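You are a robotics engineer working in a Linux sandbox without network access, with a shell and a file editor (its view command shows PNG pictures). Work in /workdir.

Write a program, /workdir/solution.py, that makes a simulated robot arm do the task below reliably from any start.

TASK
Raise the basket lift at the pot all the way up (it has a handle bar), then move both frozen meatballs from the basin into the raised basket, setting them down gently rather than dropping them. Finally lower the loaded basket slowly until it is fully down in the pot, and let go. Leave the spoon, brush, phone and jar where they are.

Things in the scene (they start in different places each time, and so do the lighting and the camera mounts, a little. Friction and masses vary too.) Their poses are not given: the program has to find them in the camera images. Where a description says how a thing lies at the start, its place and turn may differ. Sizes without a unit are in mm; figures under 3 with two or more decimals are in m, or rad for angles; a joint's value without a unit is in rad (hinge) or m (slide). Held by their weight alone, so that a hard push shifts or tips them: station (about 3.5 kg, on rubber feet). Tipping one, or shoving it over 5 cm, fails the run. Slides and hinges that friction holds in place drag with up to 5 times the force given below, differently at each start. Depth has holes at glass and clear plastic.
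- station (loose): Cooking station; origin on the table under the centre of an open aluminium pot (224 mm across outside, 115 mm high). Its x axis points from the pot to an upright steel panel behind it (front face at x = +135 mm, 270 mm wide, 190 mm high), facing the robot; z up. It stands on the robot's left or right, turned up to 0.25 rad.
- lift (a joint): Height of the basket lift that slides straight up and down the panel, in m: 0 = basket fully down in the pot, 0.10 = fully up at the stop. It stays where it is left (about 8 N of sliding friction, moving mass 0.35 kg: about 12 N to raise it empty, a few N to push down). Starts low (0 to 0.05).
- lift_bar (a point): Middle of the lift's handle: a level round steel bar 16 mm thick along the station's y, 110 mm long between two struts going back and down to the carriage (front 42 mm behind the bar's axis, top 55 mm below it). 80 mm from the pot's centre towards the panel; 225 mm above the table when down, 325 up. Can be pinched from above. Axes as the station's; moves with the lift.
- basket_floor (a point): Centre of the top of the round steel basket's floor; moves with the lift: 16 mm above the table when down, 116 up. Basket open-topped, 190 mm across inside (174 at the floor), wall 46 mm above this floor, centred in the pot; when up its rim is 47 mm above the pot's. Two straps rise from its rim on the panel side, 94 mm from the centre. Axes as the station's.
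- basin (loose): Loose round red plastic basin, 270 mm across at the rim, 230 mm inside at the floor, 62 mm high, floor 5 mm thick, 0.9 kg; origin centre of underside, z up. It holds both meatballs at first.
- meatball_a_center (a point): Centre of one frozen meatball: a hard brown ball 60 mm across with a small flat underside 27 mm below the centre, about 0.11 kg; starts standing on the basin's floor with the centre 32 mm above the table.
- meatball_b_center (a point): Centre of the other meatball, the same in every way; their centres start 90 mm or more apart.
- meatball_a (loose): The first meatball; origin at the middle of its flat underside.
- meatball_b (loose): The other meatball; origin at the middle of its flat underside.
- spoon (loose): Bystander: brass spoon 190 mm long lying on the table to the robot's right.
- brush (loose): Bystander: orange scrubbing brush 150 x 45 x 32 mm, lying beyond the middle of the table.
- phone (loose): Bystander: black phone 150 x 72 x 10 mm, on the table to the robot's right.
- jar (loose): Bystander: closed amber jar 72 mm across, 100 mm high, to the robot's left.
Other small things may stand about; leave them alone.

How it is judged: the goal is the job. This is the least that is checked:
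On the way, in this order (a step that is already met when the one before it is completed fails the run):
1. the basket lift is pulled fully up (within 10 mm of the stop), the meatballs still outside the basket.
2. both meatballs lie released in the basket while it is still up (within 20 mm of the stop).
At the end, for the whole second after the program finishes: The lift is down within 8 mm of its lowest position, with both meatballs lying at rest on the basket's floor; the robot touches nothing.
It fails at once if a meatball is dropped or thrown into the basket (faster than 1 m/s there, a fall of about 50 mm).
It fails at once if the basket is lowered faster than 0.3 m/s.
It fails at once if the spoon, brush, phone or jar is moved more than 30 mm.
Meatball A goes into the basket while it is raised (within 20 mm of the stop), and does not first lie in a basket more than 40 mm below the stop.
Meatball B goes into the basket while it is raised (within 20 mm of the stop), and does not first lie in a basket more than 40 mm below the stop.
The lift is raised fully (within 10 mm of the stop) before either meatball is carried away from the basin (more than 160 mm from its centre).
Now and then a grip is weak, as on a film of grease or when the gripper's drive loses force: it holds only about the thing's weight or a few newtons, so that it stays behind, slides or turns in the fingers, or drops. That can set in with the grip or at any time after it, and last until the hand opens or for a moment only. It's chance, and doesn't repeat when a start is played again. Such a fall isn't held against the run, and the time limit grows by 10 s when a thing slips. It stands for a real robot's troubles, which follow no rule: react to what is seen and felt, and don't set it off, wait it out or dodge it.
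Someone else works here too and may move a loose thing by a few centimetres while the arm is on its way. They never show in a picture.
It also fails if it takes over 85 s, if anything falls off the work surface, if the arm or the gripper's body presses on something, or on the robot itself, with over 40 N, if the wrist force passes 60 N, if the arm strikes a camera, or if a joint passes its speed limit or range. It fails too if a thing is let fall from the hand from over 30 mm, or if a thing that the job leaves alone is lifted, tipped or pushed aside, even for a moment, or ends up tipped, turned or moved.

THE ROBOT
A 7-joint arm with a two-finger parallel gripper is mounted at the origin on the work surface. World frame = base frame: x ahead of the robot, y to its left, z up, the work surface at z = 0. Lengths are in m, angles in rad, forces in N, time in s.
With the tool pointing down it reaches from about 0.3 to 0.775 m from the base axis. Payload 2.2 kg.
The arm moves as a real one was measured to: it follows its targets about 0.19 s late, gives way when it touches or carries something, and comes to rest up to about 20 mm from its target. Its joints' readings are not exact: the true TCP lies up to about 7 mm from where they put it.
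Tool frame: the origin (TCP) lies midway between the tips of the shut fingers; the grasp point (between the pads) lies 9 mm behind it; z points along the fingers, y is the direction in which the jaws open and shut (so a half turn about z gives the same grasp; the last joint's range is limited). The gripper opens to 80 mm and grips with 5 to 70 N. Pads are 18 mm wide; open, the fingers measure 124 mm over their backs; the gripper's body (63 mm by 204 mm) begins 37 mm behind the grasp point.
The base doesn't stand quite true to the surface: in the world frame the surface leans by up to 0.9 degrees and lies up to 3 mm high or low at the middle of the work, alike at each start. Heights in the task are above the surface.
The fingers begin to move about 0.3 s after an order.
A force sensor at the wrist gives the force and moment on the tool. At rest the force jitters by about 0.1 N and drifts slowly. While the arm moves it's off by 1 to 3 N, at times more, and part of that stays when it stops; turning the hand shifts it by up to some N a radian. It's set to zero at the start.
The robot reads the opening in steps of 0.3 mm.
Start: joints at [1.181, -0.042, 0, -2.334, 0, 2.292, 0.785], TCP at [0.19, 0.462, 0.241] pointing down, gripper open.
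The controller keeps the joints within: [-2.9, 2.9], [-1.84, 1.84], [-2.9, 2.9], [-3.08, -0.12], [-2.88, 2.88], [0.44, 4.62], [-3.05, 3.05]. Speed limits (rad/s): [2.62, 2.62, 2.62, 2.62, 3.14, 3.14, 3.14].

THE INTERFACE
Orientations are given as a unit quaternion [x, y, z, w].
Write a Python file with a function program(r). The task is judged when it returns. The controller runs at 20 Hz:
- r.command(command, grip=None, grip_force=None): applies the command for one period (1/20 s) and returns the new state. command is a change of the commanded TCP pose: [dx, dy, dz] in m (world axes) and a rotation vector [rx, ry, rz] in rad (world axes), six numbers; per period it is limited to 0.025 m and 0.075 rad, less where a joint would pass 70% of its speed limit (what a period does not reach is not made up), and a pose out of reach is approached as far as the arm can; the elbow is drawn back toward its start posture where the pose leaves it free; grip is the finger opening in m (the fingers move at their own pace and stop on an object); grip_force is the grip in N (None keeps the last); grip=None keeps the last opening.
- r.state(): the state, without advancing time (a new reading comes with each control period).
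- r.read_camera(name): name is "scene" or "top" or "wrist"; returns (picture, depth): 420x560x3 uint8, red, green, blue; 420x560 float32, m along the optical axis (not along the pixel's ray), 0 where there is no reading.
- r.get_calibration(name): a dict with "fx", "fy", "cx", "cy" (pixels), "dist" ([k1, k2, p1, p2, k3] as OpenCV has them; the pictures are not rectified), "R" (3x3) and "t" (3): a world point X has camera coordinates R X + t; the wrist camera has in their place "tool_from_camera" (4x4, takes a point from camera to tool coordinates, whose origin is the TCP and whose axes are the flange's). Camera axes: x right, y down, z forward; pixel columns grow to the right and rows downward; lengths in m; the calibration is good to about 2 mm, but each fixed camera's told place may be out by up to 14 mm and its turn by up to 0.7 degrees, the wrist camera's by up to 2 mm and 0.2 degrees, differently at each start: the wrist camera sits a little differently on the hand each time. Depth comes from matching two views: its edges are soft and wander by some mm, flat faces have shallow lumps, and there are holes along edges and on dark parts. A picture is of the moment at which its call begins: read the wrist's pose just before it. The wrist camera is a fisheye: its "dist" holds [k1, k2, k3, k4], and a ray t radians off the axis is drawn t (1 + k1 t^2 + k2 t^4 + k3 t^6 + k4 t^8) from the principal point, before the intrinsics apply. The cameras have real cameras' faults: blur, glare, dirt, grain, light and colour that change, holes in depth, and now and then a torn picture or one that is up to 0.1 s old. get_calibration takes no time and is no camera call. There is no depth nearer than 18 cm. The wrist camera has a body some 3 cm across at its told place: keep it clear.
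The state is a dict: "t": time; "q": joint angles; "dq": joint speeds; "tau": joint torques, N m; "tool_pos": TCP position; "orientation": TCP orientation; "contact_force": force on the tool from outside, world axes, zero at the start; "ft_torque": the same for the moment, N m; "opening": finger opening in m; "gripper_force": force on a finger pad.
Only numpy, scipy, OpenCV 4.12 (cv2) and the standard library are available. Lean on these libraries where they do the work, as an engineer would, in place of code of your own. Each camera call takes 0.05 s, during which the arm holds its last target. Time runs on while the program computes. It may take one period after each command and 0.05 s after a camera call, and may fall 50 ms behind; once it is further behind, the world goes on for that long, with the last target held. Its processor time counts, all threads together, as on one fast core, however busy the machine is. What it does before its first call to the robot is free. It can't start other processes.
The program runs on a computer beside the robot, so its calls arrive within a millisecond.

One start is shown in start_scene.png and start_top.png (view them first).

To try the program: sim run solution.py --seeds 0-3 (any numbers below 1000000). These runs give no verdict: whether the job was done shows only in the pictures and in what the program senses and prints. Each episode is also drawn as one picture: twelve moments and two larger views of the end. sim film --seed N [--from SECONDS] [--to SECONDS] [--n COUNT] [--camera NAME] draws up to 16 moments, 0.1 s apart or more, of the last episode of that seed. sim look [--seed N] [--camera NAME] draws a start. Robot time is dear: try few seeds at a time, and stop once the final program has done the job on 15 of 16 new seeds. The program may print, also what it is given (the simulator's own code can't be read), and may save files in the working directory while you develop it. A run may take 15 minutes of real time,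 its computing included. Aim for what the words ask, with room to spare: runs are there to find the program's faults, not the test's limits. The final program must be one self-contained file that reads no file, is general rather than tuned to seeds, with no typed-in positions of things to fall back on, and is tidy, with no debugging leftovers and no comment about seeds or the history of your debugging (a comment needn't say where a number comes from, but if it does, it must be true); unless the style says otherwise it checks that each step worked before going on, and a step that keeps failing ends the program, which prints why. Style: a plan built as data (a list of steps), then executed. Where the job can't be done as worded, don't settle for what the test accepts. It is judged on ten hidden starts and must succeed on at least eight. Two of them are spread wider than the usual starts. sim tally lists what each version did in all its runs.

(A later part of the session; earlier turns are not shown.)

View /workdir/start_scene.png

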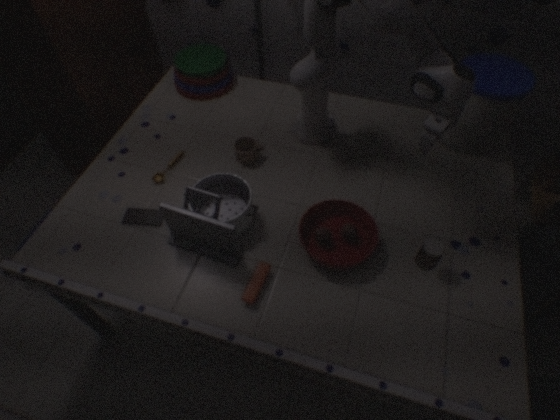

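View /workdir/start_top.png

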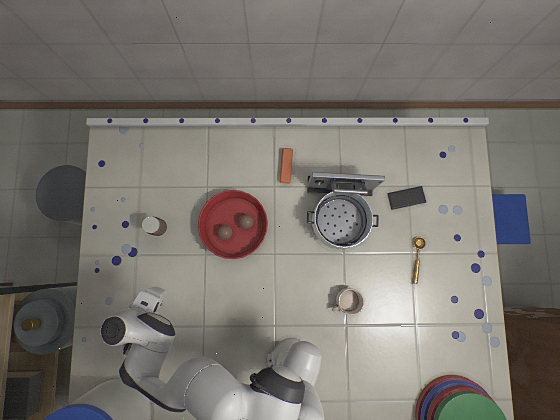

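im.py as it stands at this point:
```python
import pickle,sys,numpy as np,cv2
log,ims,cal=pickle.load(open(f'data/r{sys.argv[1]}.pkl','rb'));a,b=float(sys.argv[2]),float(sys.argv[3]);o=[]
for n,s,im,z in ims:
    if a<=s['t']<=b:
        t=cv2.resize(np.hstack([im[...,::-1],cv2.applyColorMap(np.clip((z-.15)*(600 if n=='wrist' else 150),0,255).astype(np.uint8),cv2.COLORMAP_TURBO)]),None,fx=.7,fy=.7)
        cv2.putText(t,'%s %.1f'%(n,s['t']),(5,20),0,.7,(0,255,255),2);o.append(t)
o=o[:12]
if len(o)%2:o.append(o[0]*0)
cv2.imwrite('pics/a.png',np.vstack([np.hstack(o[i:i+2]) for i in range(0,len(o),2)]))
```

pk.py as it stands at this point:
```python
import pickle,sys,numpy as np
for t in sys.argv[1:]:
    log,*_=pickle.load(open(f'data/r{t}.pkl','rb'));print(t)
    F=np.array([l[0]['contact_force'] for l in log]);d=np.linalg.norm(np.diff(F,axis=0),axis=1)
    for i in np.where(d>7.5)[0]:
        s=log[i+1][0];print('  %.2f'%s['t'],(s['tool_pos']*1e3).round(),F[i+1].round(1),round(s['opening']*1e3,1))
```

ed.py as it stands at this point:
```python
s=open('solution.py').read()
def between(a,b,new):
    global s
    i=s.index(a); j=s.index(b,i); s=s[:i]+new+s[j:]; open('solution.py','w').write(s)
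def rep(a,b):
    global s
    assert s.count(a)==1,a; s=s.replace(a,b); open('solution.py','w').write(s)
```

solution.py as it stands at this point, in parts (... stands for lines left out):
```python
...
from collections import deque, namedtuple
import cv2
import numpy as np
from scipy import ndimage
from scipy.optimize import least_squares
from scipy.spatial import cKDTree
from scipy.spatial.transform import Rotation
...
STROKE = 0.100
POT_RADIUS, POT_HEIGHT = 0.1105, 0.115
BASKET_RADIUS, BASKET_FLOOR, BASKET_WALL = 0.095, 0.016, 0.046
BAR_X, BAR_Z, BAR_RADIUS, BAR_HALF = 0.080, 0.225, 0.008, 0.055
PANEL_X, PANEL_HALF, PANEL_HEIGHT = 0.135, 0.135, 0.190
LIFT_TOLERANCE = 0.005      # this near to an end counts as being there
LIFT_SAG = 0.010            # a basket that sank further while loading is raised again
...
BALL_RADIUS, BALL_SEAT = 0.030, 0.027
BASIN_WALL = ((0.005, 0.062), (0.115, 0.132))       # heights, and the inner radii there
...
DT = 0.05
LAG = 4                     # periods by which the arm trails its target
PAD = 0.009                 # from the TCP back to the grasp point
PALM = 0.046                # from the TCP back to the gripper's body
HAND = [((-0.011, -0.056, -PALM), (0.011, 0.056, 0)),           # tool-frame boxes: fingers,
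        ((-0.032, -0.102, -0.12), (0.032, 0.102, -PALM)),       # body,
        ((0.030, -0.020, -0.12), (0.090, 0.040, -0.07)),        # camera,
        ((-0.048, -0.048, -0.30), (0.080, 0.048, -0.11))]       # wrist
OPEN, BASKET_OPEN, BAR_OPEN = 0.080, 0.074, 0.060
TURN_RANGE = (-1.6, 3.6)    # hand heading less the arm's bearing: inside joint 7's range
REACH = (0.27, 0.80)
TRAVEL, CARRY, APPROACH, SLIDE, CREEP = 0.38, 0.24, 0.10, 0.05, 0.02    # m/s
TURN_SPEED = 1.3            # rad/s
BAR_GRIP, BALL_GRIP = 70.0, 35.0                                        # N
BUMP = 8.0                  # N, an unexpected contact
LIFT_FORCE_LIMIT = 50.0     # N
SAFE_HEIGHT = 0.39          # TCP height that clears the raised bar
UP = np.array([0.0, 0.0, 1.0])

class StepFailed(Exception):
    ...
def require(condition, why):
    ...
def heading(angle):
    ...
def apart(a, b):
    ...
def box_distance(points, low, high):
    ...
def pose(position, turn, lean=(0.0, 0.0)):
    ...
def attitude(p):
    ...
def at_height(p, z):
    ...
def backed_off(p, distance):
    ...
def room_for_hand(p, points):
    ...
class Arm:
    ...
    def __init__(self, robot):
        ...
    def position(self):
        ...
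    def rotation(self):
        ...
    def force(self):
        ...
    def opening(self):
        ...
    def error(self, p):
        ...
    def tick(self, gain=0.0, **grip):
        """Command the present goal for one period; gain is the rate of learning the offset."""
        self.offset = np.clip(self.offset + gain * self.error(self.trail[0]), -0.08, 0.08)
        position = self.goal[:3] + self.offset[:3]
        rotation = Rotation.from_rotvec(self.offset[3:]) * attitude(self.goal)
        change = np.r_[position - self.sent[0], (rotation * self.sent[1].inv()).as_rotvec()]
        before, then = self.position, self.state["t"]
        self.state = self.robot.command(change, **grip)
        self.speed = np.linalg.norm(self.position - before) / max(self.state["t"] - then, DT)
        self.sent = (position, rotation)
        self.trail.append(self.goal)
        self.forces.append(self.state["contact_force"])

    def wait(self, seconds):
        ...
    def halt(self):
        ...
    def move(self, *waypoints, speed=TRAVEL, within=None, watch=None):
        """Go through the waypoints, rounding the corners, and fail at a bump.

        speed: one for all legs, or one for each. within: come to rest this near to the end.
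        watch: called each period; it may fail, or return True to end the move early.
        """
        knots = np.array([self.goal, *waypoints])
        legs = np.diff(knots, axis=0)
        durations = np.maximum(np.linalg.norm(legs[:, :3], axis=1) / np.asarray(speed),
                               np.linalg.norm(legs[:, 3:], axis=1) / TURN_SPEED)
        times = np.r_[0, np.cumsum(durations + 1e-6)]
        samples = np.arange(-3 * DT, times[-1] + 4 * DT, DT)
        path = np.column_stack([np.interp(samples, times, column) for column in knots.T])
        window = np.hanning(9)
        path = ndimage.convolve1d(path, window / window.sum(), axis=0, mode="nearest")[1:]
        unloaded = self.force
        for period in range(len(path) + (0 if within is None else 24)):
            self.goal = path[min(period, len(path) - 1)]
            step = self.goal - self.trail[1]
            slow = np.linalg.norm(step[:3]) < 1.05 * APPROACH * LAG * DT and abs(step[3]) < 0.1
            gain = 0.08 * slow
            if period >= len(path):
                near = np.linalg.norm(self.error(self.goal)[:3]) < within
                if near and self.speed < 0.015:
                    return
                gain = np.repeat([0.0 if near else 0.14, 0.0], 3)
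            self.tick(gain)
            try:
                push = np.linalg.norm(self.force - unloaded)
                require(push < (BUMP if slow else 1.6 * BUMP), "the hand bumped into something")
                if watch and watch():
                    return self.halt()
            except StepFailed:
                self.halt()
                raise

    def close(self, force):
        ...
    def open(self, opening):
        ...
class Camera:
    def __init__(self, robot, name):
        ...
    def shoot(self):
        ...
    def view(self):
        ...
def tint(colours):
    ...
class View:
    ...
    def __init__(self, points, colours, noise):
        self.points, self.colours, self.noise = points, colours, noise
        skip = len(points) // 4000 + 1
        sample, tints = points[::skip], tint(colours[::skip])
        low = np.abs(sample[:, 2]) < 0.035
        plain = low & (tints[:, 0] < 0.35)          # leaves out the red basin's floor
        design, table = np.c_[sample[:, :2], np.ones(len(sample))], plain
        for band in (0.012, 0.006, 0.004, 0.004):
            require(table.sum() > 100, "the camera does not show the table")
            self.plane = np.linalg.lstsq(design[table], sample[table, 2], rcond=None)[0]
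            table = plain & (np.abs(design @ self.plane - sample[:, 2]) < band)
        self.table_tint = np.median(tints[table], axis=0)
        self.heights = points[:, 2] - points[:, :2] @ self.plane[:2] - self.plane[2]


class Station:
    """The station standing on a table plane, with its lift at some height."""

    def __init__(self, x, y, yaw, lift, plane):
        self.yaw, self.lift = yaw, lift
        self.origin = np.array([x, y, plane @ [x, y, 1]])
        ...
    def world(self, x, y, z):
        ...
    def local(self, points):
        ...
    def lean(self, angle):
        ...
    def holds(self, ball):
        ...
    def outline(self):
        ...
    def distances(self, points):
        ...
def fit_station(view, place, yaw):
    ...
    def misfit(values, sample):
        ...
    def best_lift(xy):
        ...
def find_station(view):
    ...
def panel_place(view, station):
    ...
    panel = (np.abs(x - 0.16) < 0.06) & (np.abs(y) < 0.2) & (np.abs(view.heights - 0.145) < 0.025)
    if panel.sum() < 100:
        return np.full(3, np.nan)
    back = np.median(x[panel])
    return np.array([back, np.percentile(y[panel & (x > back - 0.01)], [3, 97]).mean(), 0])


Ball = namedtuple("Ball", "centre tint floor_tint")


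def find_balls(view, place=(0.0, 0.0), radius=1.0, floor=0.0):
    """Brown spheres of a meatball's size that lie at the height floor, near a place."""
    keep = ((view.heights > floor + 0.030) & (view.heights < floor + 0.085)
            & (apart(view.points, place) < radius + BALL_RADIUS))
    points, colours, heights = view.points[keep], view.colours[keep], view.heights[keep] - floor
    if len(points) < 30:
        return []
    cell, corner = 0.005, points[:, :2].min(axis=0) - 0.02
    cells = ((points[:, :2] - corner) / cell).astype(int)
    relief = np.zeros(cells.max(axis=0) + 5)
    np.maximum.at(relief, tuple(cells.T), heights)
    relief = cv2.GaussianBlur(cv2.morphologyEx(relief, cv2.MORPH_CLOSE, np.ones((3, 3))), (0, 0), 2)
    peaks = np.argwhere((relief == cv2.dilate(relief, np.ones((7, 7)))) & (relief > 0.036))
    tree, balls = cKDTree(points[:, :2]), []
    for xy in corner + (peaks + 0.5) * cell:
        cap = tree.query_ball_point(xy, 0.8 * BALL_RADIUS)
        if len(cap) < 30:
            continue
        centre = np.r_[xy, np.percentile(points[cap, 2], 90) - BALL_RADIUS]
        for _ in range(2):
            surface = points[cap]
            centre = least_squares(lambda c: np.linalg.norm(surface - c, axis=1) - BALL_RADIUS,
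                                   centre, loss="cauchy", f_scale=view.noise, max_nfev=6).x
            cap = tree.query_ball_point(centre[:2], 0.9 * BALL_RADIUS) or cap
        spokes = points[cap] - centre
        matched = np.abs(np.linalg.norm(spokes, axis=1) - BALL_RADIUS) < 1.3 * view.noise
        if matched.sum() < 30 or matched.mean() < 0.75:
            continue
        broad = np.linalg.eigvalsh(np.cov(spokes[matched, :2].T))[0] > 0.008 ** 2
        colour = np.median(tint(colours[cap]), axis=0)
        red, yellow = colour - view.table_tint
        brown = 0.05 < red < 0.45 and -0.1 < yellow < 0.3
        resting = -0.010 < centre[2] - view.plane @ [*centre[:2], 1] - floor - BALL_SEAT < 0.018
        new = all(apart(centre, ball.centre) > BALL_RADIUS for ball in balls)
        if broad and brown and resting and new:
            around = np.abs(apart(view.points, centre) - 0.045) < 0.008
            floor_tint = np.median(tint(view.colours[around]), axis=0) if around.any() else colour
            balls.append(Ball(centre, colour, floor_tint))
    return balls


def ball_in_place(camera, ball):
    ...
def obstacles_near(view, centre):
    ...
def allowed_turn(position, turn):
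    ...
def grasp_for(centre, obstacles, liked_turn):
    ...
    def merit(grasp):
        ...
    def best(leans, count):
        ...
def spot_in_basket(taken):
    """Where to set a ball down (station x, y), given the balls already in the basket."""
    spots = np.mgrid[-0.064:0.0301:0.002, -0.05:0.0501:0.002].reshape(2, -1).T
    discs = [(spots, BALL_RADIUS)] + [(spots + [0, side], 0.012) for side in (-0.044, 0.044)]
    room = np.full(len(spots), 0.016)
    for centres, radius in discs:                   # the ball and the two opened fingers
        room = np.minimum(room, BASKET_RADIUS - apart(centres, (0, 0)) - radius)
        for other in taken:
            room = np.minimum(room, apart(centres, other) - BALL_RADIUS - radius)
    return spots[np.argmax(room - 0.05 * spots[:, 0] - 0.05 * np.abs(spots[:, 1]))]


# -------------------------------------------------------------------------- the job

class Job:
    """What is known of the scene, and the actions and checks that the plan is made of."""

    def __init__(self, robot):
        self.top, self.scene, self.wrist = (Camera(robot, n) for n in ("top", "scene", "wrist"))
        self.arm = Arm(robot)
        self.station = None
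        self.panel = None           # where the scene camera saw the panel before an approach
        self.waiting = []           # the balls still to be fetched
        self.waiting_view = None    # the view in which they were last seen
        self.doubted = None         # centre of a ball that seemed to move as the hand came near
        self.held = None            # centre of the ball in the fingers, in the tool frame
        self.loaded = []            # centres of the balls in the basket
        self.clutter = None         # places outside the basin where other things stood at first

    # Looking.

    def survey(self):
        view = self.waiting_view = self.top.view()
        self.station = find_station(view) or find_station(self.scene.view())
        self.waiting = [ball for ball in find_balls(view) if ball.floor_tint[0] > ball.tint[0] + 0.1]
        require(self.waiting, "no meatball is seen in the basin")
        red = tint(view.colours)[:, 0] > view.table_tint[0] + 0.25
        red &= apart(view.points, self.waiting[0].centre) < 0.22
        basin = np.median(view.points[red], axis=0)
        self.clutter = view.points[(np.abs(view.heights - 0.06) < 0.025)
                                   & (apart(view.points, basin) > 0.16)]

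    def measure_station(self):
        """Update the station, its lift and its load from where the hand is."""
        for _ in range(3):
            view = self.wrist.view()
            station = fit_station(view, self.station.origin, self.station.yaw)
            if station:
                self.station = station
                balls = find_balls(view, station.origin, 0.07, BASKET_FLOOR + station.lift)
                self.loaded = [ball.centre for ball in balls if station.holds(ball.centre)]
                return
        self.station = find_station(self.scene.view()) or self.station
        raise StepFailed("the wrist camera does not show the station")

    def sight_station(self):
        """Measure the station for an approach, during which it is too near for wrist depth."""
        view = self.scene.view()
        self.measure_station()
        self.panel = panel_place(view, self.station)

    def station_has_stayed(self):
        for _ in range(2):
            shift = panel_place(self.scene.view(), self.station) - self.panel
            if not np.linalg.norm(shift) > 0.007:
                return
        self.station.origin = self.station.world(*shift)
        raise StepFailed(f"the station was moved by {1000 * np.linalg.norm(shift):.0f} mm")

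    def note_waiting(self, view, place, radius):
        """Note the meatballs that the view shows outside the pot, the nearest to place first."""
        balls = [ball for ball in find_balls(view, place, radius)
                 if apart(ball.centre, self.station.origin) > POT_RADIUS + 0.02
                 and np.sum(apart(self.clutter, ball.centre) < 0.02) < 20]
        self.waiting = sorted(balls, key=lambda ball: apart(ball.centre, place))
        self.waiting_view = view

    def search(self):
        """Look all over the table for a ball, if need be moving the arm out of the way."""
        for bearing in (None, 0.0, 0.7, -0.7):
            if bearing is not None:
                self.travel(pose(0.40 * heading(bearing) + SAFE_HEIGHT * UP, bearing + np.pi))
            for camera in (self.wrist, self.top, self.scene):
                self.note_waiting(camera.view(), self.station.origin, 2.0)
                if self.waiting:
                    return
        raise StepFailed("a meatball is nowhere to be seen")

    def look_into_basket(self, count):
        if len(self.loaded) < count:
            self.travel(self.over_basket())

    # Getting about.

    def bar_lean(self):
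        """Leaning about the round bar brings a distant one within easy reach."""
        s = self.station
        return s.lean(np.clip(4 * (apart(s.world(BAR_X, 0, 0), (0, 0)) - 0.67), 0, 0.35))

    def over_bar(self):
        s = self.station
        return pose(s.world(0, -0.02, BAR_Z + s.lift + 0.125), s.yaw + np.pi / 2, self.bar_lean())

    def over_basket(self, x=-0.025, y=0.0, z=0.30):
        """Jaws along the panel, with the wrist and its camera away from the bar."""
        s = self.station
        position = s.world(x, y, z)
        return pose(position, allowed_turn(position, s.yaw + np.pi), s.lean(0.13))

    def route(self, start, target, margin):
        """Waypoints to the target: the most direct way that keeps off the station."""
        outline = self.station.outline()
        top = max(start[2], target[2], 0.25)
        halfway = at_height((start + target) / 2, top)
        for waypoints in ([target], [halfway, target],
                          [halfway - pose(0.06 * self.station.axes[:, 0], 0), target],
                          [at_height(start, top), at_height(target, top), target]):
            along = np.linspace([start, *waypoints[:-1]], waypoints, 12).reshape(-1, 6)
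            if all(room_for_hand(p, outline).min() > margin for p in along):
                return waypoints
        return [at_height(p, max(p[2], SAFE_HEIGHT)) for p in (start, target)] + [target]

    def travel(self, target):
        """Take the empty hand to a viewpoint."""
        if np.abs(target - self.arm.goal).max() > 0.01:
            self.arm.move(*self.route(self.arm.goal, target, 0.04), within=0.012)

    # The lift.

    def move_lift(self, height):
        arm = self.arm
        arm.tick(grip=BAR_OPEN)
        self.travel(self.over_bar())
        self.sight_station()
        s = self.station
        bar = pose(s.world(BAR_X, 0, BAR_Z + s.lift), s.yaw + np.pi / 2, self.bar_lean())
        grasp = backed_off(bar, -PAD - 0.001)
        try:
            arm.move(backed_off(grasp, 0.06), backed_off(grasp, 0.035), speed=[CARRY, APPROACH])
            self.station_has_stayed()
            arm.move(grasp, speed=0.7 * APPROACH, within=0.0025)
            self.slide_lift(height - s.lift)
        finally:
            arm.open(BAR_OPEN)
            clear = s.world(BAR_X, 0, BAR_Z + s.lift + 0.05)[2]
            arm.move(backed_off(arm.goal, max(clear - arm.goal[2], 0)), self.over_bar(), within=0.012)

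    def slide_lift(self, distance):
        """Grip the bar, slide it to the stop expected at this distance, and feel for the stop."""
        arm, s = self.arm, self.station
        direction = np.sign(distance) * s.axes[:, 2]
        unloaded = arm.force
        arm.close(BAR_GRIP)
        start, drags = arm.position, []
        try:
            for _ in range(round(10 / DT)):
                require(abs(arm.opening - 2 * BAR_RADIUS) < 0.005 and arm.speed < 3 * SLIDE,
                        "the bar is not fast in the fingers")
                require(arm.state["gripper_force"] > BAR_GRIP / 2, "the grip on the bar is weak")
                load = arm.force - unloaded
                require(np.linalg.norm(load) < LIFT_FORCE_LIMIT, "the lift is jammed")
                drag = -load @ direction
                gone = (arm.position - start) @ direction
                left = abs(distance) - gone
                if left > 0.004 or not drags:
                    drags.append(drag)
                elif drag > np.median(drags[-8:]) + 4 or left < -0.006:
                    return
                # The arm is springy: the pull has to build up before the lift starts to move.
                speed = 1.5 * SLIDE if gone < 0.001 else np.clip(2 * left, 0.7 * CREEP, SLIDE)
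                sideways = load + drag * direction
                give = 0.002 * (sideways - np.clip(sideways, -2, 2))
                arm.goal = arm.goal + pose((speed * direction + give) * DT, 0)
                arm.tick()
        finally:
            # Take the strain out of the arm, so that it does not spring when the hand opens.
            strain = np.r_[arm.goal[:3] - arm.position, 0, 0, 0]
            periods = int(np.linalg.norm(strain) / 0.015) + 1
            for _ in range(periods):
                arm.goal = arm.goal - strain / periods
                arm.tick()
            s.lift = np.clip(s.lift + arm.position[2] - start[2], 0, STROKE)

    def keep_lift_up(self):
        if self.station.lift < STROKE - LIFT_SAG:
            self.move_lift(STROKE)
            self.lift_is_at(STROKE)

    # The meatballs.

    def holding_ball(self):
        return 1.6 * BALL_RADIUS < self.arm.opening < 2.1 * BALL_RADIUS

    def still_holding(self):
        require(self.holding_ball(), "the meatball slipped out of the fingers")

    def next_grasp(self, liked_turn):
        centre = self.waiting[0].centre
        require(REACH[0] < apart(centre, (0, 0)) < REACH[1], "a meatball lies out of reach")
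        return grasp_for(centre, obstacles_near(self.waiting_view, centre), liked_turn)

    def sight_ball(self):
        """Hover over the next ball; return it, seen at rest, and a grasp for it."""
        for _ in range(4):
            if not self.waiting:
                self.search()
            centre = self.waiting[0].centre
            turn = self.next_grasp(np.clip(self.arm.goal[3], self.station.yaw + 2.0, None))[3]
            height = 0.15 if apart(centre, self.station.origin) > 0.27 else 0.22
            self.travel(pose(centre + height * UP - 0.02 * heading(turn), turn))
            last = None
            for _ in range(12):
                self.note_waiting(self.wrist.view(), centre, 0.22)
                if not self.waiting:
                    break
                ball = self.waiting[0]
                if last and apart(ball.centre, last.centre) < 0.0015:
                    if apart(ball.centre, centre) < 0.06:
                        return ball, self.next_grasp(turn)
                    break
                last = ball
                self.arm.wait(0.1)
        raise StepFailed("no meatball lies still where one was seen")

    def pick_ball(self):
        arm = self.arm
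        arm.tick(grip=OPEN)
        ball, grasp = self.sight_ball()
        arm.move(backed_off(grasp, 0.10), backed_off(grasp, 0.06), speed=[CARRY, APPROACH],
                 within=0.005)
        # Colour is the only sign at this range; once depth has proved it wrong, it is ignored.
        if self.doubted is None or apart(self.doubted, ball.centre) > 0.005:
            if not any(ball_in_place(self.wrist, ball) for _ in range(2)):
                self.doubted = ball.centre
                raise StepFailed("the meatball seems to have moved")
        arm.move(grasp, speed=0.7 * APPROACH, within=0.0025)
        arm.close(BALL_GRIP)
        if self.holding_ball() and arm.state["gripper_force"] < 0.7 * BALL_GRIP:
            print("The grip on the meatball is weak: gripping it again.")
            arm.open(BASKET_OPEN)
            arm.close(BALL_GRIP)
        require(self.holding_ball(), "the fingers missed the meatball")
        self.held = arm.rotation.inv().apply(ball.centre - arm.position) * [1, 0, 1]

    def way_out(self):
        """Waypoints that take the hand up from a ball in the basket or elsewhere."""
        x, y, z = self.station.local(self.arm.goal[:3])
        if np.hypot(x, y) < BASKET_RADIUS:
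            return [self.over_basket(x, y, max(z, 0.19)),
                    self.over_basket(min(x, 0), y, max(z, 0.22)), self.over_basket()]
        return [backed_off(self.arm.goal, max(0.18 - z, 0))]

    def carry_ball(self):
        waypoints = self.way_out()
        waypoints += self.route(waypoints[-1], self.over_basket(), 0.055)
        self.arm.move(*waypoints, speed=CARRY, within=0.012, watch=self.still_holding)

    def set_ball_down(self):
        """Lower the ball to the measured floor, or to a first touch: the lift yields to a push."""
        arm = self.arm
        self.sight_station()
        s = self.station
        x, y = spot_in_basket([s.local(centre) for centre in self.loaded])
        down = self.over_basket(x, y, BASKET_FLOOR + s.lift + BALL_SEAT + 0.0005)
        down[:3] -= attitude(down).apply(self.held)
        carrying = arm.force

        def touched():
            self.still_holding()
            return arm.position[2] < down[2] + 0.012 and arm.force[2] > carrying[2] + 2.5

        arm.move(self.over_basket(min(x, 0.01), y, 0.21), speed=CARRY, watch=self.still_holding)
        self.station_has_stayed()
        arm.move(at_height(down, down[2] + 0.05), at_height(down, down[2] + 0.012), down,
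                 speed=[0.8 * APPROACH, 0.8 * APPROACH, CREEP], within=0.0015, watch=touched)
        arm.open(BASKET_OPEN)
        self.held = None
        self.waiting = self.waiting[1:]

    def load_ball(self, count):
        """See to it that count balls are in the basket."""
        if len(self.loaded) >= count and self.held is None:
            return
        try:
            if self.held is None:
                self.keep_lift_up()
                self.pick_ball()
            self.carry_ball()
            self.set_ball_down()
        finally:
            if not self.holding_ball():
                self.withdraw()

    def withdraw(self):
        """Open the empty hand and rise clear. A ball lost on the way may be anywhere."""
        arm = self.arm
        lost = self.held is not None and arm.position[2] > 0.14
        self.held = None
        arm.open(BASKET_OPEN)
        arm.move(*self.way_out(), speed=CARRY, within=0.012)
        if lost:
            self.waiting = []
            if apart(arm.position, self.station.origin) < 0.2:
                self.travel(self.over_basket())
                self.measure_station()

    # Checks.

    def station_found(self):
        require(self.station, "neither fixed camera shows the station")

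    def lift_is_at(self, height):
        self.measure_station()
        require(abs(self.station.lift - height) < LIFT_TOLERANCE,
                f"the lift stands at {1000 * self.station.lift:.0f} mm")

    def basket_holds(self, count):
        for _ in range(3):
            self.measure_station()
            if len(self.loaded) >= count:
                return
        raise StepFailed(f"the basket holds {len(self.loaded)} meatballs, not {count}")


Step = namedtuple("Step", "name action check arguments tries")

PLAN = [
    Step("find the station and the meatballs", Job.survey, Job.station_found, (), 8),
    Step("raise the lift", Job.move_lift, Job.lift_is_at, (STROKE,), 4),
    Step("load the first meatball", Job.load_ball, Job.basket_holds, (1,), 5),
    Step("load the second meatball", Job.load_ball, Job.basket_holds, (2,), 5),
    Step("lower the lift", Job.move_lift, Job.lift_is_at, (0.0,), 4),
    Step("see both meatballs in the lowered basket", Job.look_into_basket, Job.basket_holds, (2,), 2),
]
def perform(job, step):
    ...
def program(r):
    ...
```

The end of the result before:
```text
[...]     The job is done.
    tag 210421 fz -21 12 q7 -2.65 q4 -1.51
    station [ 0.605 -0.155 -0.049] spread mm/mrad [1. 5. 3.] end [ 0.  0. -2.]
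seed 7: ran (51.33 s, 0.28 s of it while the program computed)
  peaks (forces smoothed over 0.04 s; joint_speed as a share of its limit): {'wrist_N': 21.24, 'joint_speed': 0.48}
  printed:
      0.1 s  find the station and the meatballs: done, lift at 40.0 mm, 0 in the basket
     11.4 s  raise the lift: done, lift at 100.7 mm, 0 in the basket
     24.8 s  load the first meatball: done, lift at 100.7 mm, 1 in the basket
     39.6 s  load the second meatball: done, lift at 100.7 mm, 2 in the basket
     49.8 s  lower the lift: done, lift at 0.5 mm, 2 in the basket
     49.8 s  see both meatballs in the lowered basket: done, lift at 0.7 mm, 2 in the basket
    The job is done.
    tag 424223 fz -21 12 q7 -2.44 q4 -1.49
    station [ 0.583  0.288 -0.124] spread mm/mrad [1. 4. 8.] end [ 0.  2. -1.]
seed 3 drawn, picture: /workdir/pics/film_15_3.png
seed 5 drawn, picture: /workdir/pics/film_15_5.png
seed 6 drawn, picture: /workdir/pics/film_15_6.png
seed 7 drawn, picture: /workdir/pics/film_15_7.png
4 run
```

```bash
cd /workdir; cat > hook.txt <<'E'
_done=[]
def _hook(s,k):
    st=s.r.state()
    if not _done and _ST and .055<st['opening']<.061 and st['gripper_force']>20 and st['tool_pos'][2]>.16 and apart(st['tool_pos'],_ST[-1])<(0.245 if _ST[0][1]<0 else 0.06):
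        _done.append(1); print('TEST DROP',st['t']); return dict(grip=0.07)
    return k
E
cat solution.py wrap.txt hook.txt > drop.py; sim run drop.py --seeds 6-7
```

```text
seed 6: ran (66.09 s, 0.24 s of it while the program computed)
  peaks (forces smoothed over 0.04 s; joint_speed as a share of its limit): {'wrist_N': 21.35, 'joint_speed': 0.64}
  printed:
      0.1 s  find the station and the meatballs: done, lift at 10.7 mm, 0 in the basket
     12.5 s  raise the lift: done, lift at 100.4 mm, 0 in the basket
    TEST DROP 20.9
     23.1 s  load the first meatball: try 1 failed, the meatball slipped out of the fingers
     36.5 s  load the first meatball: done, lift at 100.2 mm, 1 in the basket
     52.8 s  load the second meatball: done, lift at 100.3 mm, 2 in the basket
     64.6 s  lower the lift: done, lift at 0.5 mm, 2 in the basket
     64.6 s  see both meatballs in the lowered basket: done, lift at 0.3 mm, 2 in the basket
    The job is done.
    tag 210421 fz -21 12 q7 -2.64 q4 -1.51
    station [ 0.605 -0.155 -0.05 ] spread mm/mrad [1. 5. 3.] end [ 0.  0. -1.]
seed 7: ran (48.36 s, 0.26 s of it while the program computed)
  peaks (forces smoothed over 0.04 s; joint_speed as a share of its limit): {'wrist_N': 21.8, 'joint_speed': 0.48}
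  printed:
      0.1 s  find the station and the meatballs: done, lift at 40.5 mm, 0 in the basket
     11.4 s  raise the lift: done, lift at 100.6 mm, 0 in the basket
    TEST DROP 20.8
     21.8 s  load the first meatball: try 1 failed, the meatball slipped out of the fingers
     21.8 s  load the first meatball: done, lift at 94.5 mm, 1 in the basket
     35.3 s  load the second meatball: done, lift at 94.6 mm, 2 in the basket
     46.9 s  lower the lift: done, lift at 0.5 mm, 2 in the basket
     46.9 s  see both meatballs in the lowered basket: done, lift at 0.6 mm, 2 in the basket
    The job is done.
    tag 424223 fz -21 13 q7 -2.42 q4 -1.48
    station [ 0.583  0.289 -0.125] spread mm/mrad [1. 4. 6.] end [0. 2. 0.]
seed 6 drawn, picture: /workdir/pics/film_17_6.png
seed 7 drawn, picture: /workdir/pics/film_17_7.png
2 run
```

```bash
cd /workdir; python3 im.py 210421 21 42; python3 pk.py 210421 424223; sim film --seed 6 --from 20.6 --to 31 --n 12
```

View /workdir/pics/a.png

```text
210421
424223
  44.20 [662. 281. 220.] [-0.2  1.   4.3] 14.9
picture: /workdir/pics/part_1_6.png
```

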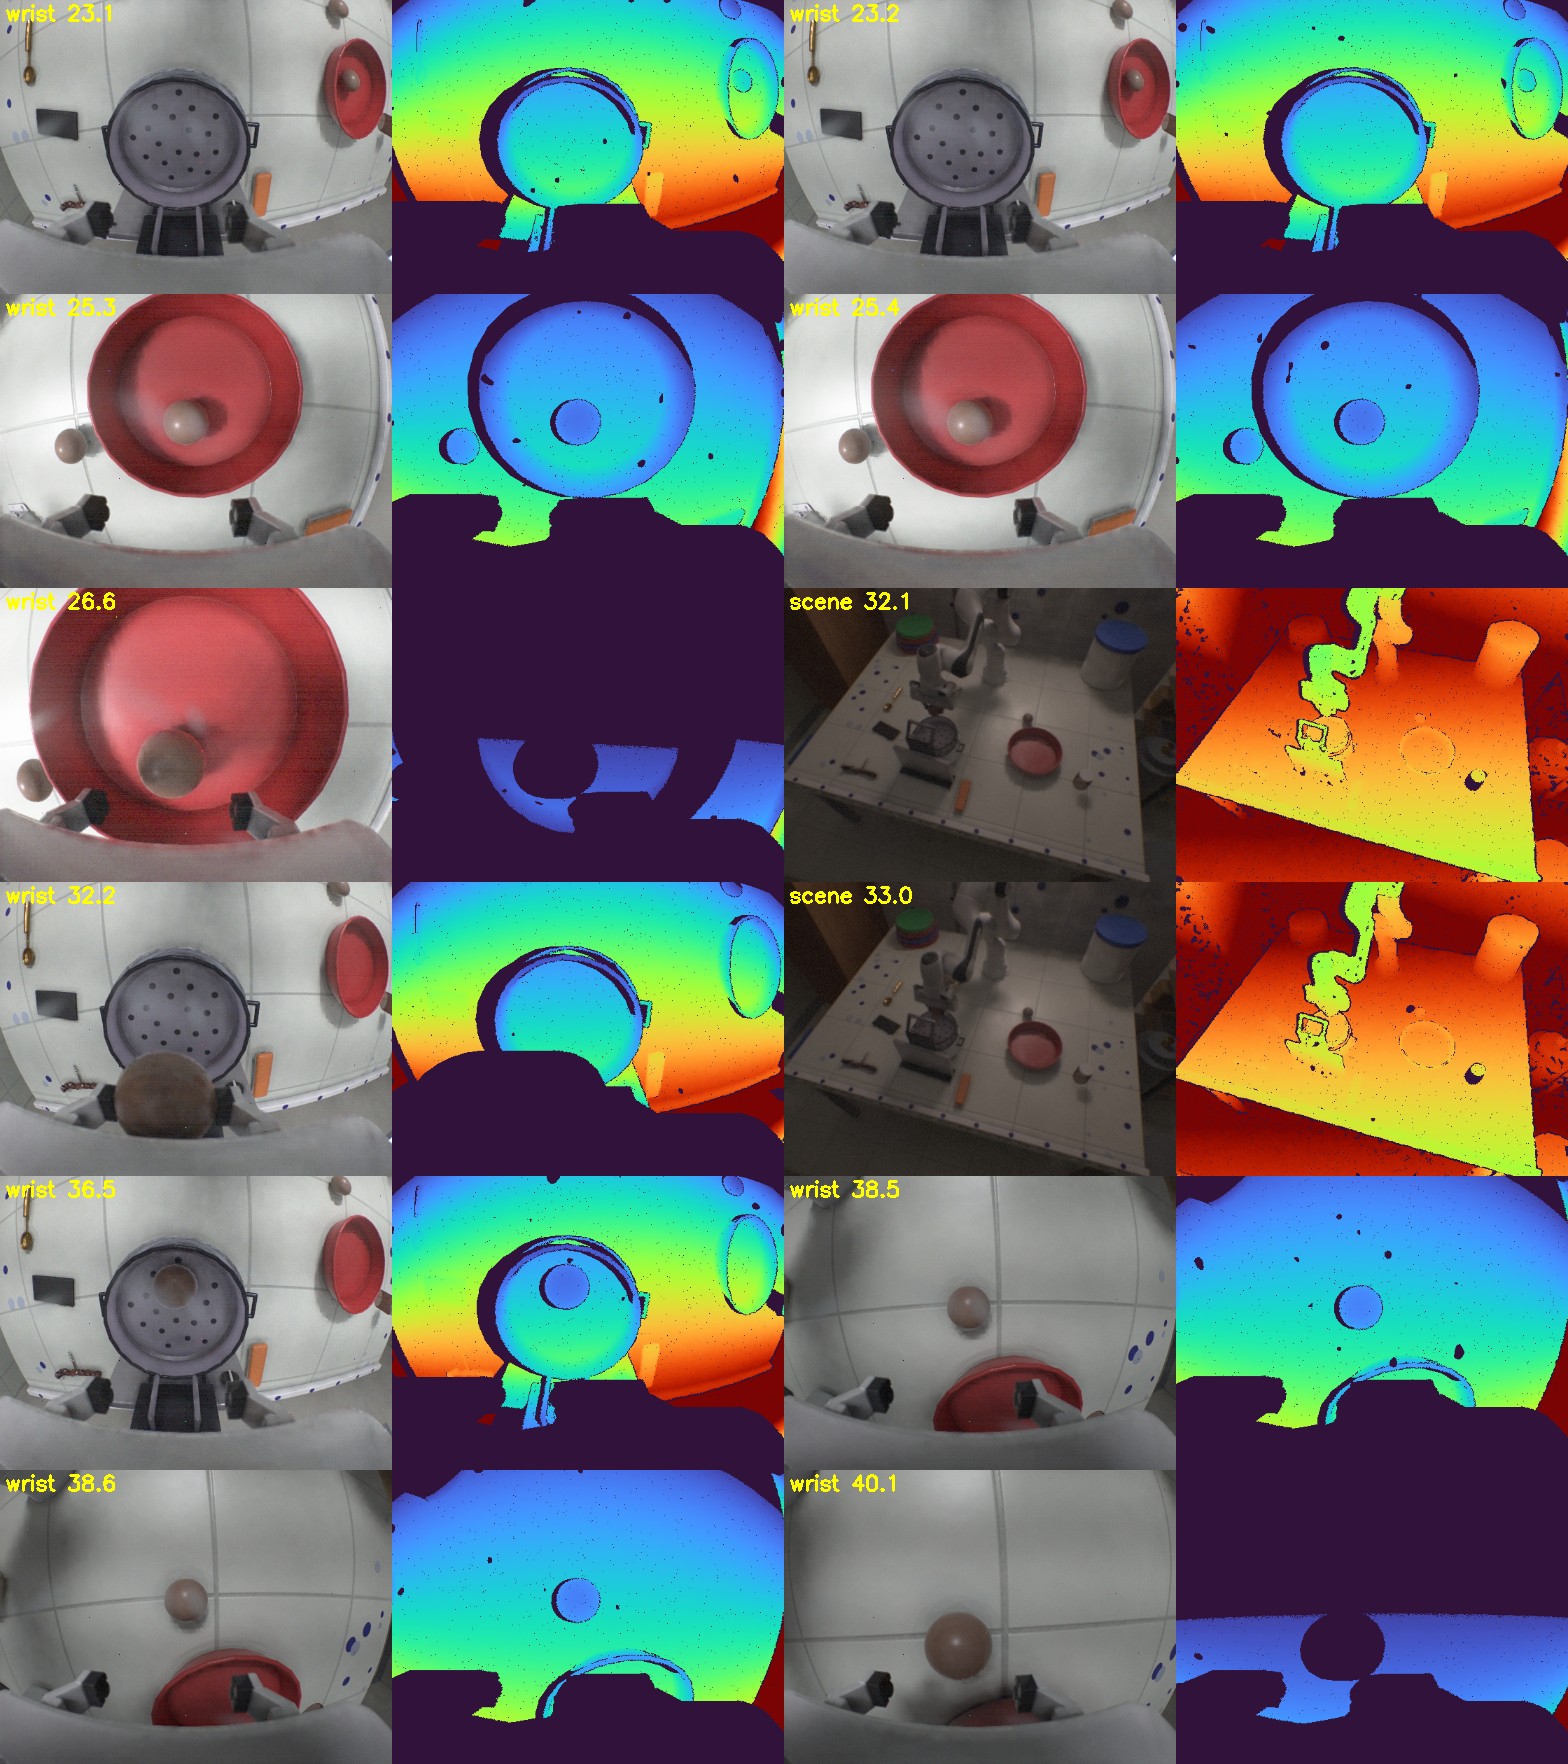

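```bash
cd /workdir; python3 - <<'E'
from ed import *
rep("TURN_SPEED = 1.3 ","TURN_SPEED = 1.2 ")
rep("self.offset = np.clip(self.offset + gain * self.error(self.trail[0]), -0.08, 0.08)","self.offset += gain * self.error(self.trail[0])")
rep('''                near = np.linalg.norm(self.error(self.goal)[:3]) < within
                if near and self.speed < 0.015:
                    return
                gain = np.repeat([0.0 if near else 0.14, 0.0], 3)
''','''                off = np.linalg.norm(self.error(self.goal).reshape(2, 3), axis=1) > [within, 0.06]
                if not off.any() and self.speed < 0.015:
                    return
                gain = np.repeat(0.14 * off, 3)
''')
rep('''Ball = namedtuple("Ball", "centre tint floor_tint")''','''class Ball(namedtuple("Ball", "centre tint floor_tint")):
    @property
    def in_basin(self):
        return self.floor_tint[0] > self.tint[0] + 0.1''')
rep('''        self.heights = points[:, 2] - points[:, :2] @ self.plane[:2] - self.plane[2]
''','''        self.heights = points[:, 2] - points[:, :2] @ self.plane[:2] - self.plane[2]

    def is_brown(self, tints):
        red, yellow = (tints - self.table_tint).T
        return (0.05 < red) & (red < 0.45) & (-0.1 < yellow) & (yellow < 0.3)

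    def shows_in_basin(self, ball):
        return ball.floor_tint[0] > max(ball.tint[0] + 0.1, self.table_tint[0] + 0.2)
''')
rep('''class Ball(namedtuple("Ball", "centre tint floor_tint")):
    @property
    def in_basin(self):
        return self.floor_tint[0] > self.tint[0] + 0.1''','''Ball = namedtuple("Ball", "centre tint floor_tint")''')
rep('"""Brown spheres of','"""Spheres of')
rep('''        colour = np.median(tint(colours[cap]), axis=0)
        red, yellow = colour - view.table_tint
        brown = 0.05 < red < 0.45 and -0.1 < yellow < 0.3
''','')
rep('''        if broad and brown and resting and new:
''','''        if broad and resting and new:
            colour = np.median(tint(colours[cap]), axis=0)
''')
between("    def survey(self):","    def measure_station",'''    def survey(self):
        for camera in (self.top, self.scene):
            view = camera.view()
            self.station = self.station or find_station(view)
            if not self.waiting:
                self.waiting = list(filter(view.shows_in_basin, find_balls(view)))
                self.waiting_view = view
                self.clutter = view.points[(np.abs(view.heights - 0.06) < 0.02)
                                           & view.is_brown(tint(view.colours))]

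''')
rep("# places outside the basin where other things stood at first","# where brown things stood at first: no lost ball is sought there")
rep('''        balls = [ball for ball in find_balls(view, place, radius)
                 if apart(ball.centre, self.station.origin) > POT_RADIUS + 0.02
                 and np.sum(apart(self.clutter, ball.centre) < 0.02) < 20]
''','''        def strayed(ball):
            return (view.is_brown(ball.tint) and np.sum(apart(self.clutter, ball.centre) < 0.02) < 30
                    and apart(ball.centre, self.station.origin) > POT_RADIUS + 0.02)

        balls = [ball for ball in find_balls(view, place, radius)
                 if view.shows_in_basin(ball) or strayed(ball)]
''')
rep('''    def station_found(self):
        require(self.station, "neither fixed camera shows the station")
''','''    def all_found(self):
        require(self.station, "neither fixed camera shows the station")
        require(self.waiting, "neither fixed camera shows a meatball in the basin")
''')
rep("Job.station_found, (), 8","Job.all_found, (), 5")
rep('''        if len(self.loaded) >= count and self.held is None:
            return
        try:
            if self.held is None:
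                self.keep_lift_up()
''','''        if self.held is None:
            self.keep_lift_up()
            if len(self.loaded) >= count:
                return
        try:
            if self.held is None:
''')
E
sed -n '/^class Job/,$p' solution.py; awk 'length>101' solution.py; sim run solution.py --seeds 100-103
```

```text
class Job:
    """What is known of the scene, and the actions and checks that the plan is made of."""

    def __init__(self, robot):
        self.top, self.scene, self.wrist = (Camera(robot, n) for n in ("top", "scene", "wrist"))
        self.arm = Arm(robot)
        self.station = None
        self.panel = None           # where the scene camera saw the panel before an approach
        self.waiting = []           # the balls still to be fetched
        self.waiting_view = None    # the view in which they were last seen
        self.doubted = None         # centre of a ball that seemed to move as the hand came near
        self.held = None            # centre of the ball in the fingers, in the tool frame
        self.loaded = []            # centres of the balls in the basket
        self.clutter = None         # where brown things stood at first: no lost ball is sought there

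    # Looking.

    def survey(self):
        for camera in (self.top, self.scene):
            view = camera.view()
            self.station = self.station or find_station(view)
            if not self.waiting:
                self.waiting = list(filter(view.shows_in_basin, find_balls(view)))
                self.waiting_view = view
                self.clutter = view.points[(np.abs(view.heights - 0.06) < 0.02)
                                           & view.is_brown(tint(view.colours))]

    def measure_station(self):
        """Update the station, its lift and its load from where the hand is."""
        for _ in range(3):
            view = self.wrist.view()
            station = fit_station(view, self.station.origin, self.station.yaw)
            if station:
                self.station = station
                balls = find_balls(view, station.origin, 0.07, BASKET_FLOOR + station.lift)
                self.loaded = [ball.centre for ball in balls if station.holds(ball.centre)]
                return
        self.station = find_station(self.scene.view()) or self.station
        raise StepFailed("the wrist camera does not show the station")

    def sight_station(self):
        """Measure the station for an approach, during which it is too near for wrist depth."""
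        view = self.scene.view()
        self.measure_station()
        self.panel = panel_place(view, self.station)

    def station_has_stayed(self):
        for _ in range(2):
            shift = panel_place(self.scene.view(), self.station) - self.panel
            if not np.linalg.norm(shift) > 0.007:
                return
        self.station.origin = self.station.world(*shift)
        raise StepFailed(f"the station was moved by {1000 * np.linalg.norm(shift):.0f} mm")

    def note_waiting(self, view, place, radius):
        """Note the meatballs that the view shows outside the pot, the nearest to place first."""
        def strayed(ball):
            return (view.is_brown(ball.tint) and np.sum(apart(self.clutter, ball.centre) < 0.02) < 30
                    and apart(ball.centre, self.station.origin) > POT_RADIUS + 0.02)

        balls = [ball for ball in find_balls(view, place, radius)
                 if view.shows_in_basin(ball) or strayed(ball)]
        self.waiting = sorted(balls, key=lambda ball: apart(ball.centre, place))
        self.waiting_view = view

    def search(self):
        """Look all over the table for a ball, if need be moving the arm out of the way."""
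        for bearing in (None, 0.0, 0.7, -0.7):
            if bearing is not None:
                self.travel(pose(0.40 * heading(bearing) + SAFE_HEIGHT * UP, bearing + np.pi))
            for camera in (self.wrist, self.top, self.scene):
                self.note_waiting(camera.view(), self.station.origin, 2.0)
                if self.waiting:
                    return
        raise StepFailed("a meatball is nowhere to be seen")

    def look_into_basket(self, count):
        if len(self.loaded) < count:
            self.travel(self.over_basket())

    # Getting about.

    def bar_lean(self):
        """Leaning about the round bar brings a distant one within easy reach."""
        s = self.station
        return s.lean(np.clip(4 * (apart(s.world(BAR_X, 0, 0), (0, 0)) - 0.67), 0, 0.35))

    def over_bar(self):
        s = self.station
        return pose(s.world(0, -0.02, BAR_Z + s.lift + 0.125), s.yaw + np.pi / 2, self.bar_lean())

    def over_basket(self, x=-0.025, y=0.0, z=0.30):
        """Jaws along the panel, with the wrist and its camera away from the bar."""
        s = self.station
        position = s.world(x, y, z)
        return pose(position, allowed_turn(position, s.yaw + np.pi), s.lean(0.13))

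    def route(self, start, target, margin):
        """Waypoints to the target: the most direct way that keeps off the station."""
        outline = self.station.outline()
        top = max(start[2], target[2], 0.25)
        halfway = at_height((start + target) / 2, top)
        for waypoints in ([target], [halfway, target],
                          [halfway - pose(0.06 * self.station.axes[:, 0], 0), target],
                          [at_height(start, top), at_height(target, top), target]):
            along = np.linspace([start, *waypoints[:-1]], waypoints, 12).reshape(-1, 6)
            if all(room_for_hand(p, outline).min() > margin for p in along):
                return waypoints
        return [at_height(p, max(p[2], SAFE_HEIGHT)) for p in (start, target)] + [target]

    def travel(self, target):
        """Take the empty hand to a viewpoint."""
        if np.abs(target - self.arm.goal).max() > 0.01:
            self.arm.move(*self.route(self.arm.goal, target, 0.04), within=0.012)

    # The lift.

    def move_lift(self, height):
        arm = self.arm
        arm.tick(grip=BAR_OPEN)
        self.travel(self.over_bar())
        self.sight_station()
        s = self.station
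        bar = pose(s.world(BAR_X, 0, BAR_Z + s.lift), s.yaw + np.pi / 2, self.bar_lean())
        grasp = backed_off(bar, -PAD - 0.001)
        try:
            arm.move(backed_off(grasp, 0.06), backed_off(grasp, 0.035), speed=[CARRY, APPROACH])
            self.station_has_stayed()
            arm.move(grasp, speed=0.7 * APPROACH, within=0.0025)
            self.slide_lift(height - s.lift)
        finally:
            arm.open(BAR_OPEN)
            clear = s.world(BAR_X, 0, BAR_Z + s.lift + 0.05)[2]
            arm.move(backed_off(arm.goal, max(clear - arm.goal[2], 0)), self.over_bar(), within=0.012)

    def slide_lift(self, distance):
        """Grip the bar, slide it to the stop expected at this distance, and feel for the stop."""
        arm, s = self.arm, self.station
        direction = np.sign(distance) * s.axes[:, 2]
        unloaded = arm.force
        arm.close(BAR_GRIP)
        start, drags = arm.position, []
        try:
            for _ in range(round(10 / DT)):
                require(abs(arm.opening - 2 * BAR_RADIUS) < 0.005 and arm.speed < 3 * SLIDE,
                        "the bar is not fast in the fingers")
                require(arm.state["gripper_force"] > BAR_GRIP / 2, "the grip on the bar is weak")
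                load = arm.force - unloaded
                require(np.linalg.norm(load) < LIFT_FORCE_LIMIT, "the lift is jammed")
                drag = -load @ direction
                gone = (arm.position - start) @ direction
                left = abs(distance) - gone
                if left > 0.004 or not drags:
                    drags.append(drag)
                elif drag > np.median(drags[-8:]) + 4 or left < -0.006:
                    return
                # The arm is springy: the pull has to build up before the lift starts to move.
                speed = 1.5 * SLIDE if gone < 0.001 else np.clip(2 * left, 0.7 * CREEP, SLIDE)
                sideways = load + drag * direction
                give = 0.002 * (sideways - np.clip(sideways, -2, 2))
                arm.goal = arm.goal + pose((speed * direction + give) * DT, 0)
                arm.tick()
        finally:
            # Take the strain out of the arm, so that it does not spring when the hand opens.
            strain = np.r_[arm.goal[:3] - arm.position, 0, 0, 0]
            periods = int(np.linalg.norm(strain) / 0.015) + 1
            for _ in range(periods):
                arm.goal = arm.goal - strain / periods
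                arm.tick()
            s.lift = np.clip(s.lift + arm.position[2] - start[2], 0, STROKE)

    def keep_lift_up(self):
        if self.station.lift < STROKE - LIFT_SAG:
            self.move_lift(STROKE)
            self.lift_is_at(STROKE)

    # The meatballs.

    def holding_ball(self):
        return 1.6 * BALL_RADIUS < self.arm.opening < 2.1 * BALL_RADIUS

    def still_holding(self):
        require(self.holding_ball(), "the meatball slipped out of the fingers")

    def next_grasp(self, liked_turn):
        centre = self.waiting[0].centre
        require(REACH[0] < apart(centre, (0, 0)) < REACH[1], "a meatball lies out of reach")
        return grasp_for(centre, obstacles_near(self.waiting_view, centre), liked_turn)

    def sight_ball(self):
        """Hover over the next ball; return it, seen at rest, and a grasp for it."""
        for _ in range(4):
            if not self.waiting:
                self.search()
            centre = self.waiting[0].centre
            turn = self.next_grasp(np.clip(self.arm.goal[3], self.station.yaw + 2.0, None))[3]
            height = 0.15 if apart(centre, self.station.origin) > 0.27 else 0.22
            self.travel(pose(centre + height * UP - 0.02 * heading(turn), turn))
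            last = None
            for _ in range(12):
                self.note_waiting(self.wrist.view(), centre, 0.22)
                if not self.waiting:
                    break
                ball = self.waiting[0]
                if last and apart(ball.centre, last.centre) < 0.0015:
                    if apart(ball.centre, centre) < 0.06:
                        return ball, self.next_grasp(turn)
                    break
                last = ball
                self.arm.wait(0.1)
        raise StepFailed("no meatball lies still where one was seen")

    def pick_ball(self):
        arm = self.arm
        arm.tick(grip=OPEN)
        ball, grasp = self.sight_ball()
        arm.move(backed_off(grasp, 0.10), backed_off(grasp, 0.06), speed=[CARRY, APPROACH],
                 within=0.005)
        # Colour is the only sign at this range; once depth has proved it wrong, it is ignored.
        if self.doubted is None or apart(self.doubted, ball.centre) > 0.005:
            if not any(ball_in_place(self.wrist, ball) for _ in range(2)):
                self.doubted = ball.centre
                raise StepFailed("the meatball seems to have moved")
        arm.move(grasp, speed=0.7 * APPROACH, within=0.0025)
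        arm.close(BALL_GRIP)
        if self.holding_ball() and arm.state["gripper_force"] < 0.7 * BALL_GRIP:
            print("The grip on the meatball is weak: gripping it again.")
            arm.open(BASKET_OPEN)
            arm.close(BALL_GRIP)
        require(self.holding_ball(), "the fingers missed the meatball")
        self.held = arm.rotation.inv().apply(ball.centre - arm.position) * [1, 0, 1]

    def way_out(self):
        """Waypoints that take the hand up from a ball in the basket or elsewhere."""
        x, y, z = self.station.local(self.arm.goal[:3])
        if np.hypot(x, y) < BASKET_RADIUS:
            return [self.over_basket(x, y, max(z, 0.19)),
                    self.over_basket(min(x, 0), y, max(z, 0.22)), self.over_basket()]
        return [backed_off(self.arm.goal, max(0.18 - z, 0))]

    def carry_ball(self):
        waypoints = self.way_out()
        waypoints += self.route(waypoints[-1], self.over_basket(), 0.055)
        self.arm.move(*waypoints, speed=CARRY, within=0.012, watch=self.still_holding)

    def set_ball_down(self):
        """Lower the ball to the measured floor, or to a first touch: the lift yields to a push."""
        arm = self.arm
        self.sight_station()
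        s = self.station
        x, y = spot_in_basket([s.local(centre) for centre in self.loaded])
        down = self.over_basket(x, y, BASKET_FLOOR + s.lift + BALL_SEAT + 0.0005)
        down[:3] -= attitude(down).apply(self.held)
        carrying = arm.force

        def touched():
            self.still_holding()
            return arm.position[2] < down[2] + 0.012 and arm.force[2] > carrying[2] + 2.5

        arm.move(self.over_basket(min(x, 0.01), y, 0.21), speed=CARRY, watch=self.still_holding)
        self.station_has_stayed()
        arm.move(at_height(down, down[2] + 0.05), at_height(down, down[2] + 0.012), down,
                 speed=[0.8 * APPROACH, 0.8 * APPROACH, CREEP], within=0.0015, watch=touched)
        arm.open(BASKET_OPEN)
        self.held = None
        self.waiting = self.waiting[1:]

    def load_ball(self, count):
        """See to it that count balls are in the basket."""
        if self.held is None:
            self.keep_lift_up()
            if len(self.loaded) >= count:
                return
        try:
            if self.held is None:
                self.pick_ball()
            self.carry_ball()
            self.set_ball_down()
        finally:
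            if not self.holding_ball():
                self.withdraw()

    def withdraw(self):
        """Open the empty hand and rise clear. A ball lost on the way may be anywhere."""
        arm = self.arm
        lost = self.held is not None and arm.position[2] > 0.14
        self.held = None
        arm.open(BASKET_OPEN)
        arm.move(*self.way_out(), speed=CARRY, within=0.012)
        if lost:
            self.waiting = []
            if apart(arm.position, self.station.origin) < 0.2:
                self.travel(self.over_basket())
                self.measure_station()

    # Checks.

    def all_found(self):
        require(self.station, "neither fixed camera shows the station")
        require(self.waiting, "neither fixed camera shows a meatball in the basin")

    def lift_is_at(self, height):
        self.measure_station()
        require(abs(self.station.lift - height) < LIFT_TOLERANCE,
                f"the lift stands at {1000 * self.station.lift:.0f} mm")

    def basket_holds(self, count):
        for _ in range(3):
            self.measure_station()
            if len(self.loaded) >= count:
                return
        raise StepFailed(f"the basket holds {len(self.loaded)} meatballs, not {count}")


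Step = namedtuple("Step", "name action check arguments tries")

PLAN = [
    Step("find the station and the meatballs", Job.survey, Job.all_found, (), 5),
    Step("raise the lift", Job.move_lift, Job.lift_is_at, (STROKE,), 4),
    Step("load the first meatball", Job.load_ball, Job.basket_holds, (1,), 5),
    Step("load the second meatball", Job.load_ball, Job.basket_holds, (2,), 5),
    Step("lower the lift", Job.move_lift, Job.lift_is_at, (0.0,), 4),
    Step("see both meatballs in the lowered basket", Job.look_into_basket, Job.basket_holds, (2,), 2),
]


def perform(job, step):
    """Try a step until its check passes; False if it never does."""
    for attempt in range(1, step.tries + 1):
        try:
            if step.action:
                step.action(job, *step.arguments)
            step.check(job, *step.arguments)
        except StepFailed as failure:
            print(f"{job.arm.state['t']:5.1f} s  {step.name}: try {attempt} failed, {failure}")
        else:
            print(f"{job.arm.state['t']:5.1f} s  {step.name}: done, lift at "
                  f"{1000 * job.station.lift:.1f} mm, {len(job.loaded)} in the basket")
            return True
    return False


def program(r):
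    job = Job(r)
    for step in PLAN:
        if not perform(job, step):
            print(f"Stopped: could not {step.name}, for the reasons above.")
            return
    print("The job is done.")
            box_distance(p, (BAR_X + 0.042, -BAR_HALF, bar - 0.17), (PANEL_X, BAR_HALF, bar - 0.055)),
            arm.move(backed_off(arm.goal, max(clear - arm.goal[2], 0)), self.over_bar(), within=0.012)
    Step("see both meatballs in the lowered basket", Job.look_into_basket, Job.basket_holds, (2,), 2),
seed 100: ran (54.17 s, 0.17 s of it while the program computed)
  peaks (forces smoothed over 0.04 s; joint_speed as a share of its limit): {'wrist_N': 20.95, 'joint_speed': 0.38}
  printed:
      0.1 s  find the station and the meatballs: done, lift at 26.0 mm, 0 in the basket
     12.2 s  raise the lift: done, lift at 100.3 mm, 0 in the basket
     26.5 s  load the first meatball: done, lift at 100.5 mm, 1 in the basket
     41.3 s  load the second meatball: done, lift at 100.4 mm, 2 in the basket
     52.8 s  lower the lift: done, lift at 0.3 mm, 2 in the basket
     52.8 s  see both meatballs in the lowered basket: done, lift at 0.4 mm, 2 in the basket
    The job is done.
seed 101: ran (53.22 s, 0.17 s of it while the program computed)
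  peaks (forces smoothed over 0.04 s; joint_speed as a share of its limit): {'wrist_N': 20.92, 'joint_speed': 0.45}
  printed:
      0.1 s  find the station and the meatballs: done, lift at 17.9 mm, 0 in the basket
     10.6 s  raise the lift: done, lift at 100.5 mm, 0 in the basket
     26.0 s  load the first meatball: done, lift at 100.5 mm, 1 in the basket
     41.6 s  load the second meatball: done, lift at 100.6 mm, 2 in the basket
     51.8 s  lower the lift: done, lift at 0.5 mm, 2 in the basket
     51.8 s  see both meatballs in the lowered basket: done, lift at 0.3 mm, 2 in the basket
    The job is done.
seed 102: ran (57.71 s, 0.16 s of it while the program computed)
  peaks (forces smoothed over 0.04 s; joint_speed as a share of its limit): {'wrist_N': 20.83, 'joint_speed': 0.45}; upsets: ['station was moved 26 mm at 5.0 s']
  printed:
      0.1 s  find the station and the meatballs: done, lift at 8.9 mm, 0 in the basket
      6.4 s  raise the lift: try 1 failed, the hand bumped into something
     15.9 s  raise the lift: done, lift at 100.6 mm, 0 in the basket
     30.4 s  load the first meatball: done, lift at 100.6 mm, 1 in the basket
     46.6 s  load the second meatball: done, lift at 100.7 mm, 2 in the basket
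     56.3 s  lower the lift: done, lift at 0.6 mm, 2 in the basket
     56.3 s  see both meatballs in the lowered basket: done, lift at 0.5 mm, 2 in the basket
    The job is done.
seed 103: ran (54.56 s, 0.16 s of it while the program computed)
  peaks (forces smoothed over 0.04 s; joint_speed as a share of its limit): {'wrist_N': 21.83, 'joint_speed': 0.37}; upsets: ['station was moved 18 mm at 3.4 s']
  printed:
      0.1 s  find the station and the meatballs: done, lift at 3.8 mm, 0 in the basket
      5.0 s  raise the lift: try 1 failed, the station was moved by 17 mm
     13.9 s  raise the lift: done, lift at 101.0 mm, 0 in the basket
     27.3 s  load the first meatball: done, lift at 100.9 mm, 1 in the basket
     41.6 s  load the second meatball: done, lift at 101.0 mm, 2 in the basket
     53.2 s  lower the lift: done, lift at 0.7 mm, 2 in the basket
     53.2 s  see both meatballs in the lowered basket: done, lift at 0.6 mm, 2 in the basket
    The job is done.
seed 100 drawn, picture: /workdir/pics/film_21_100.png
seed 101 drawn, picture: /workdir/pics/film_21_101.png
seed 102 drawn, picture: /workdir/pics/film_21_102.png
seed 103 drawn, picture: /workdir/pics/film_21_103.png
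4 run
```

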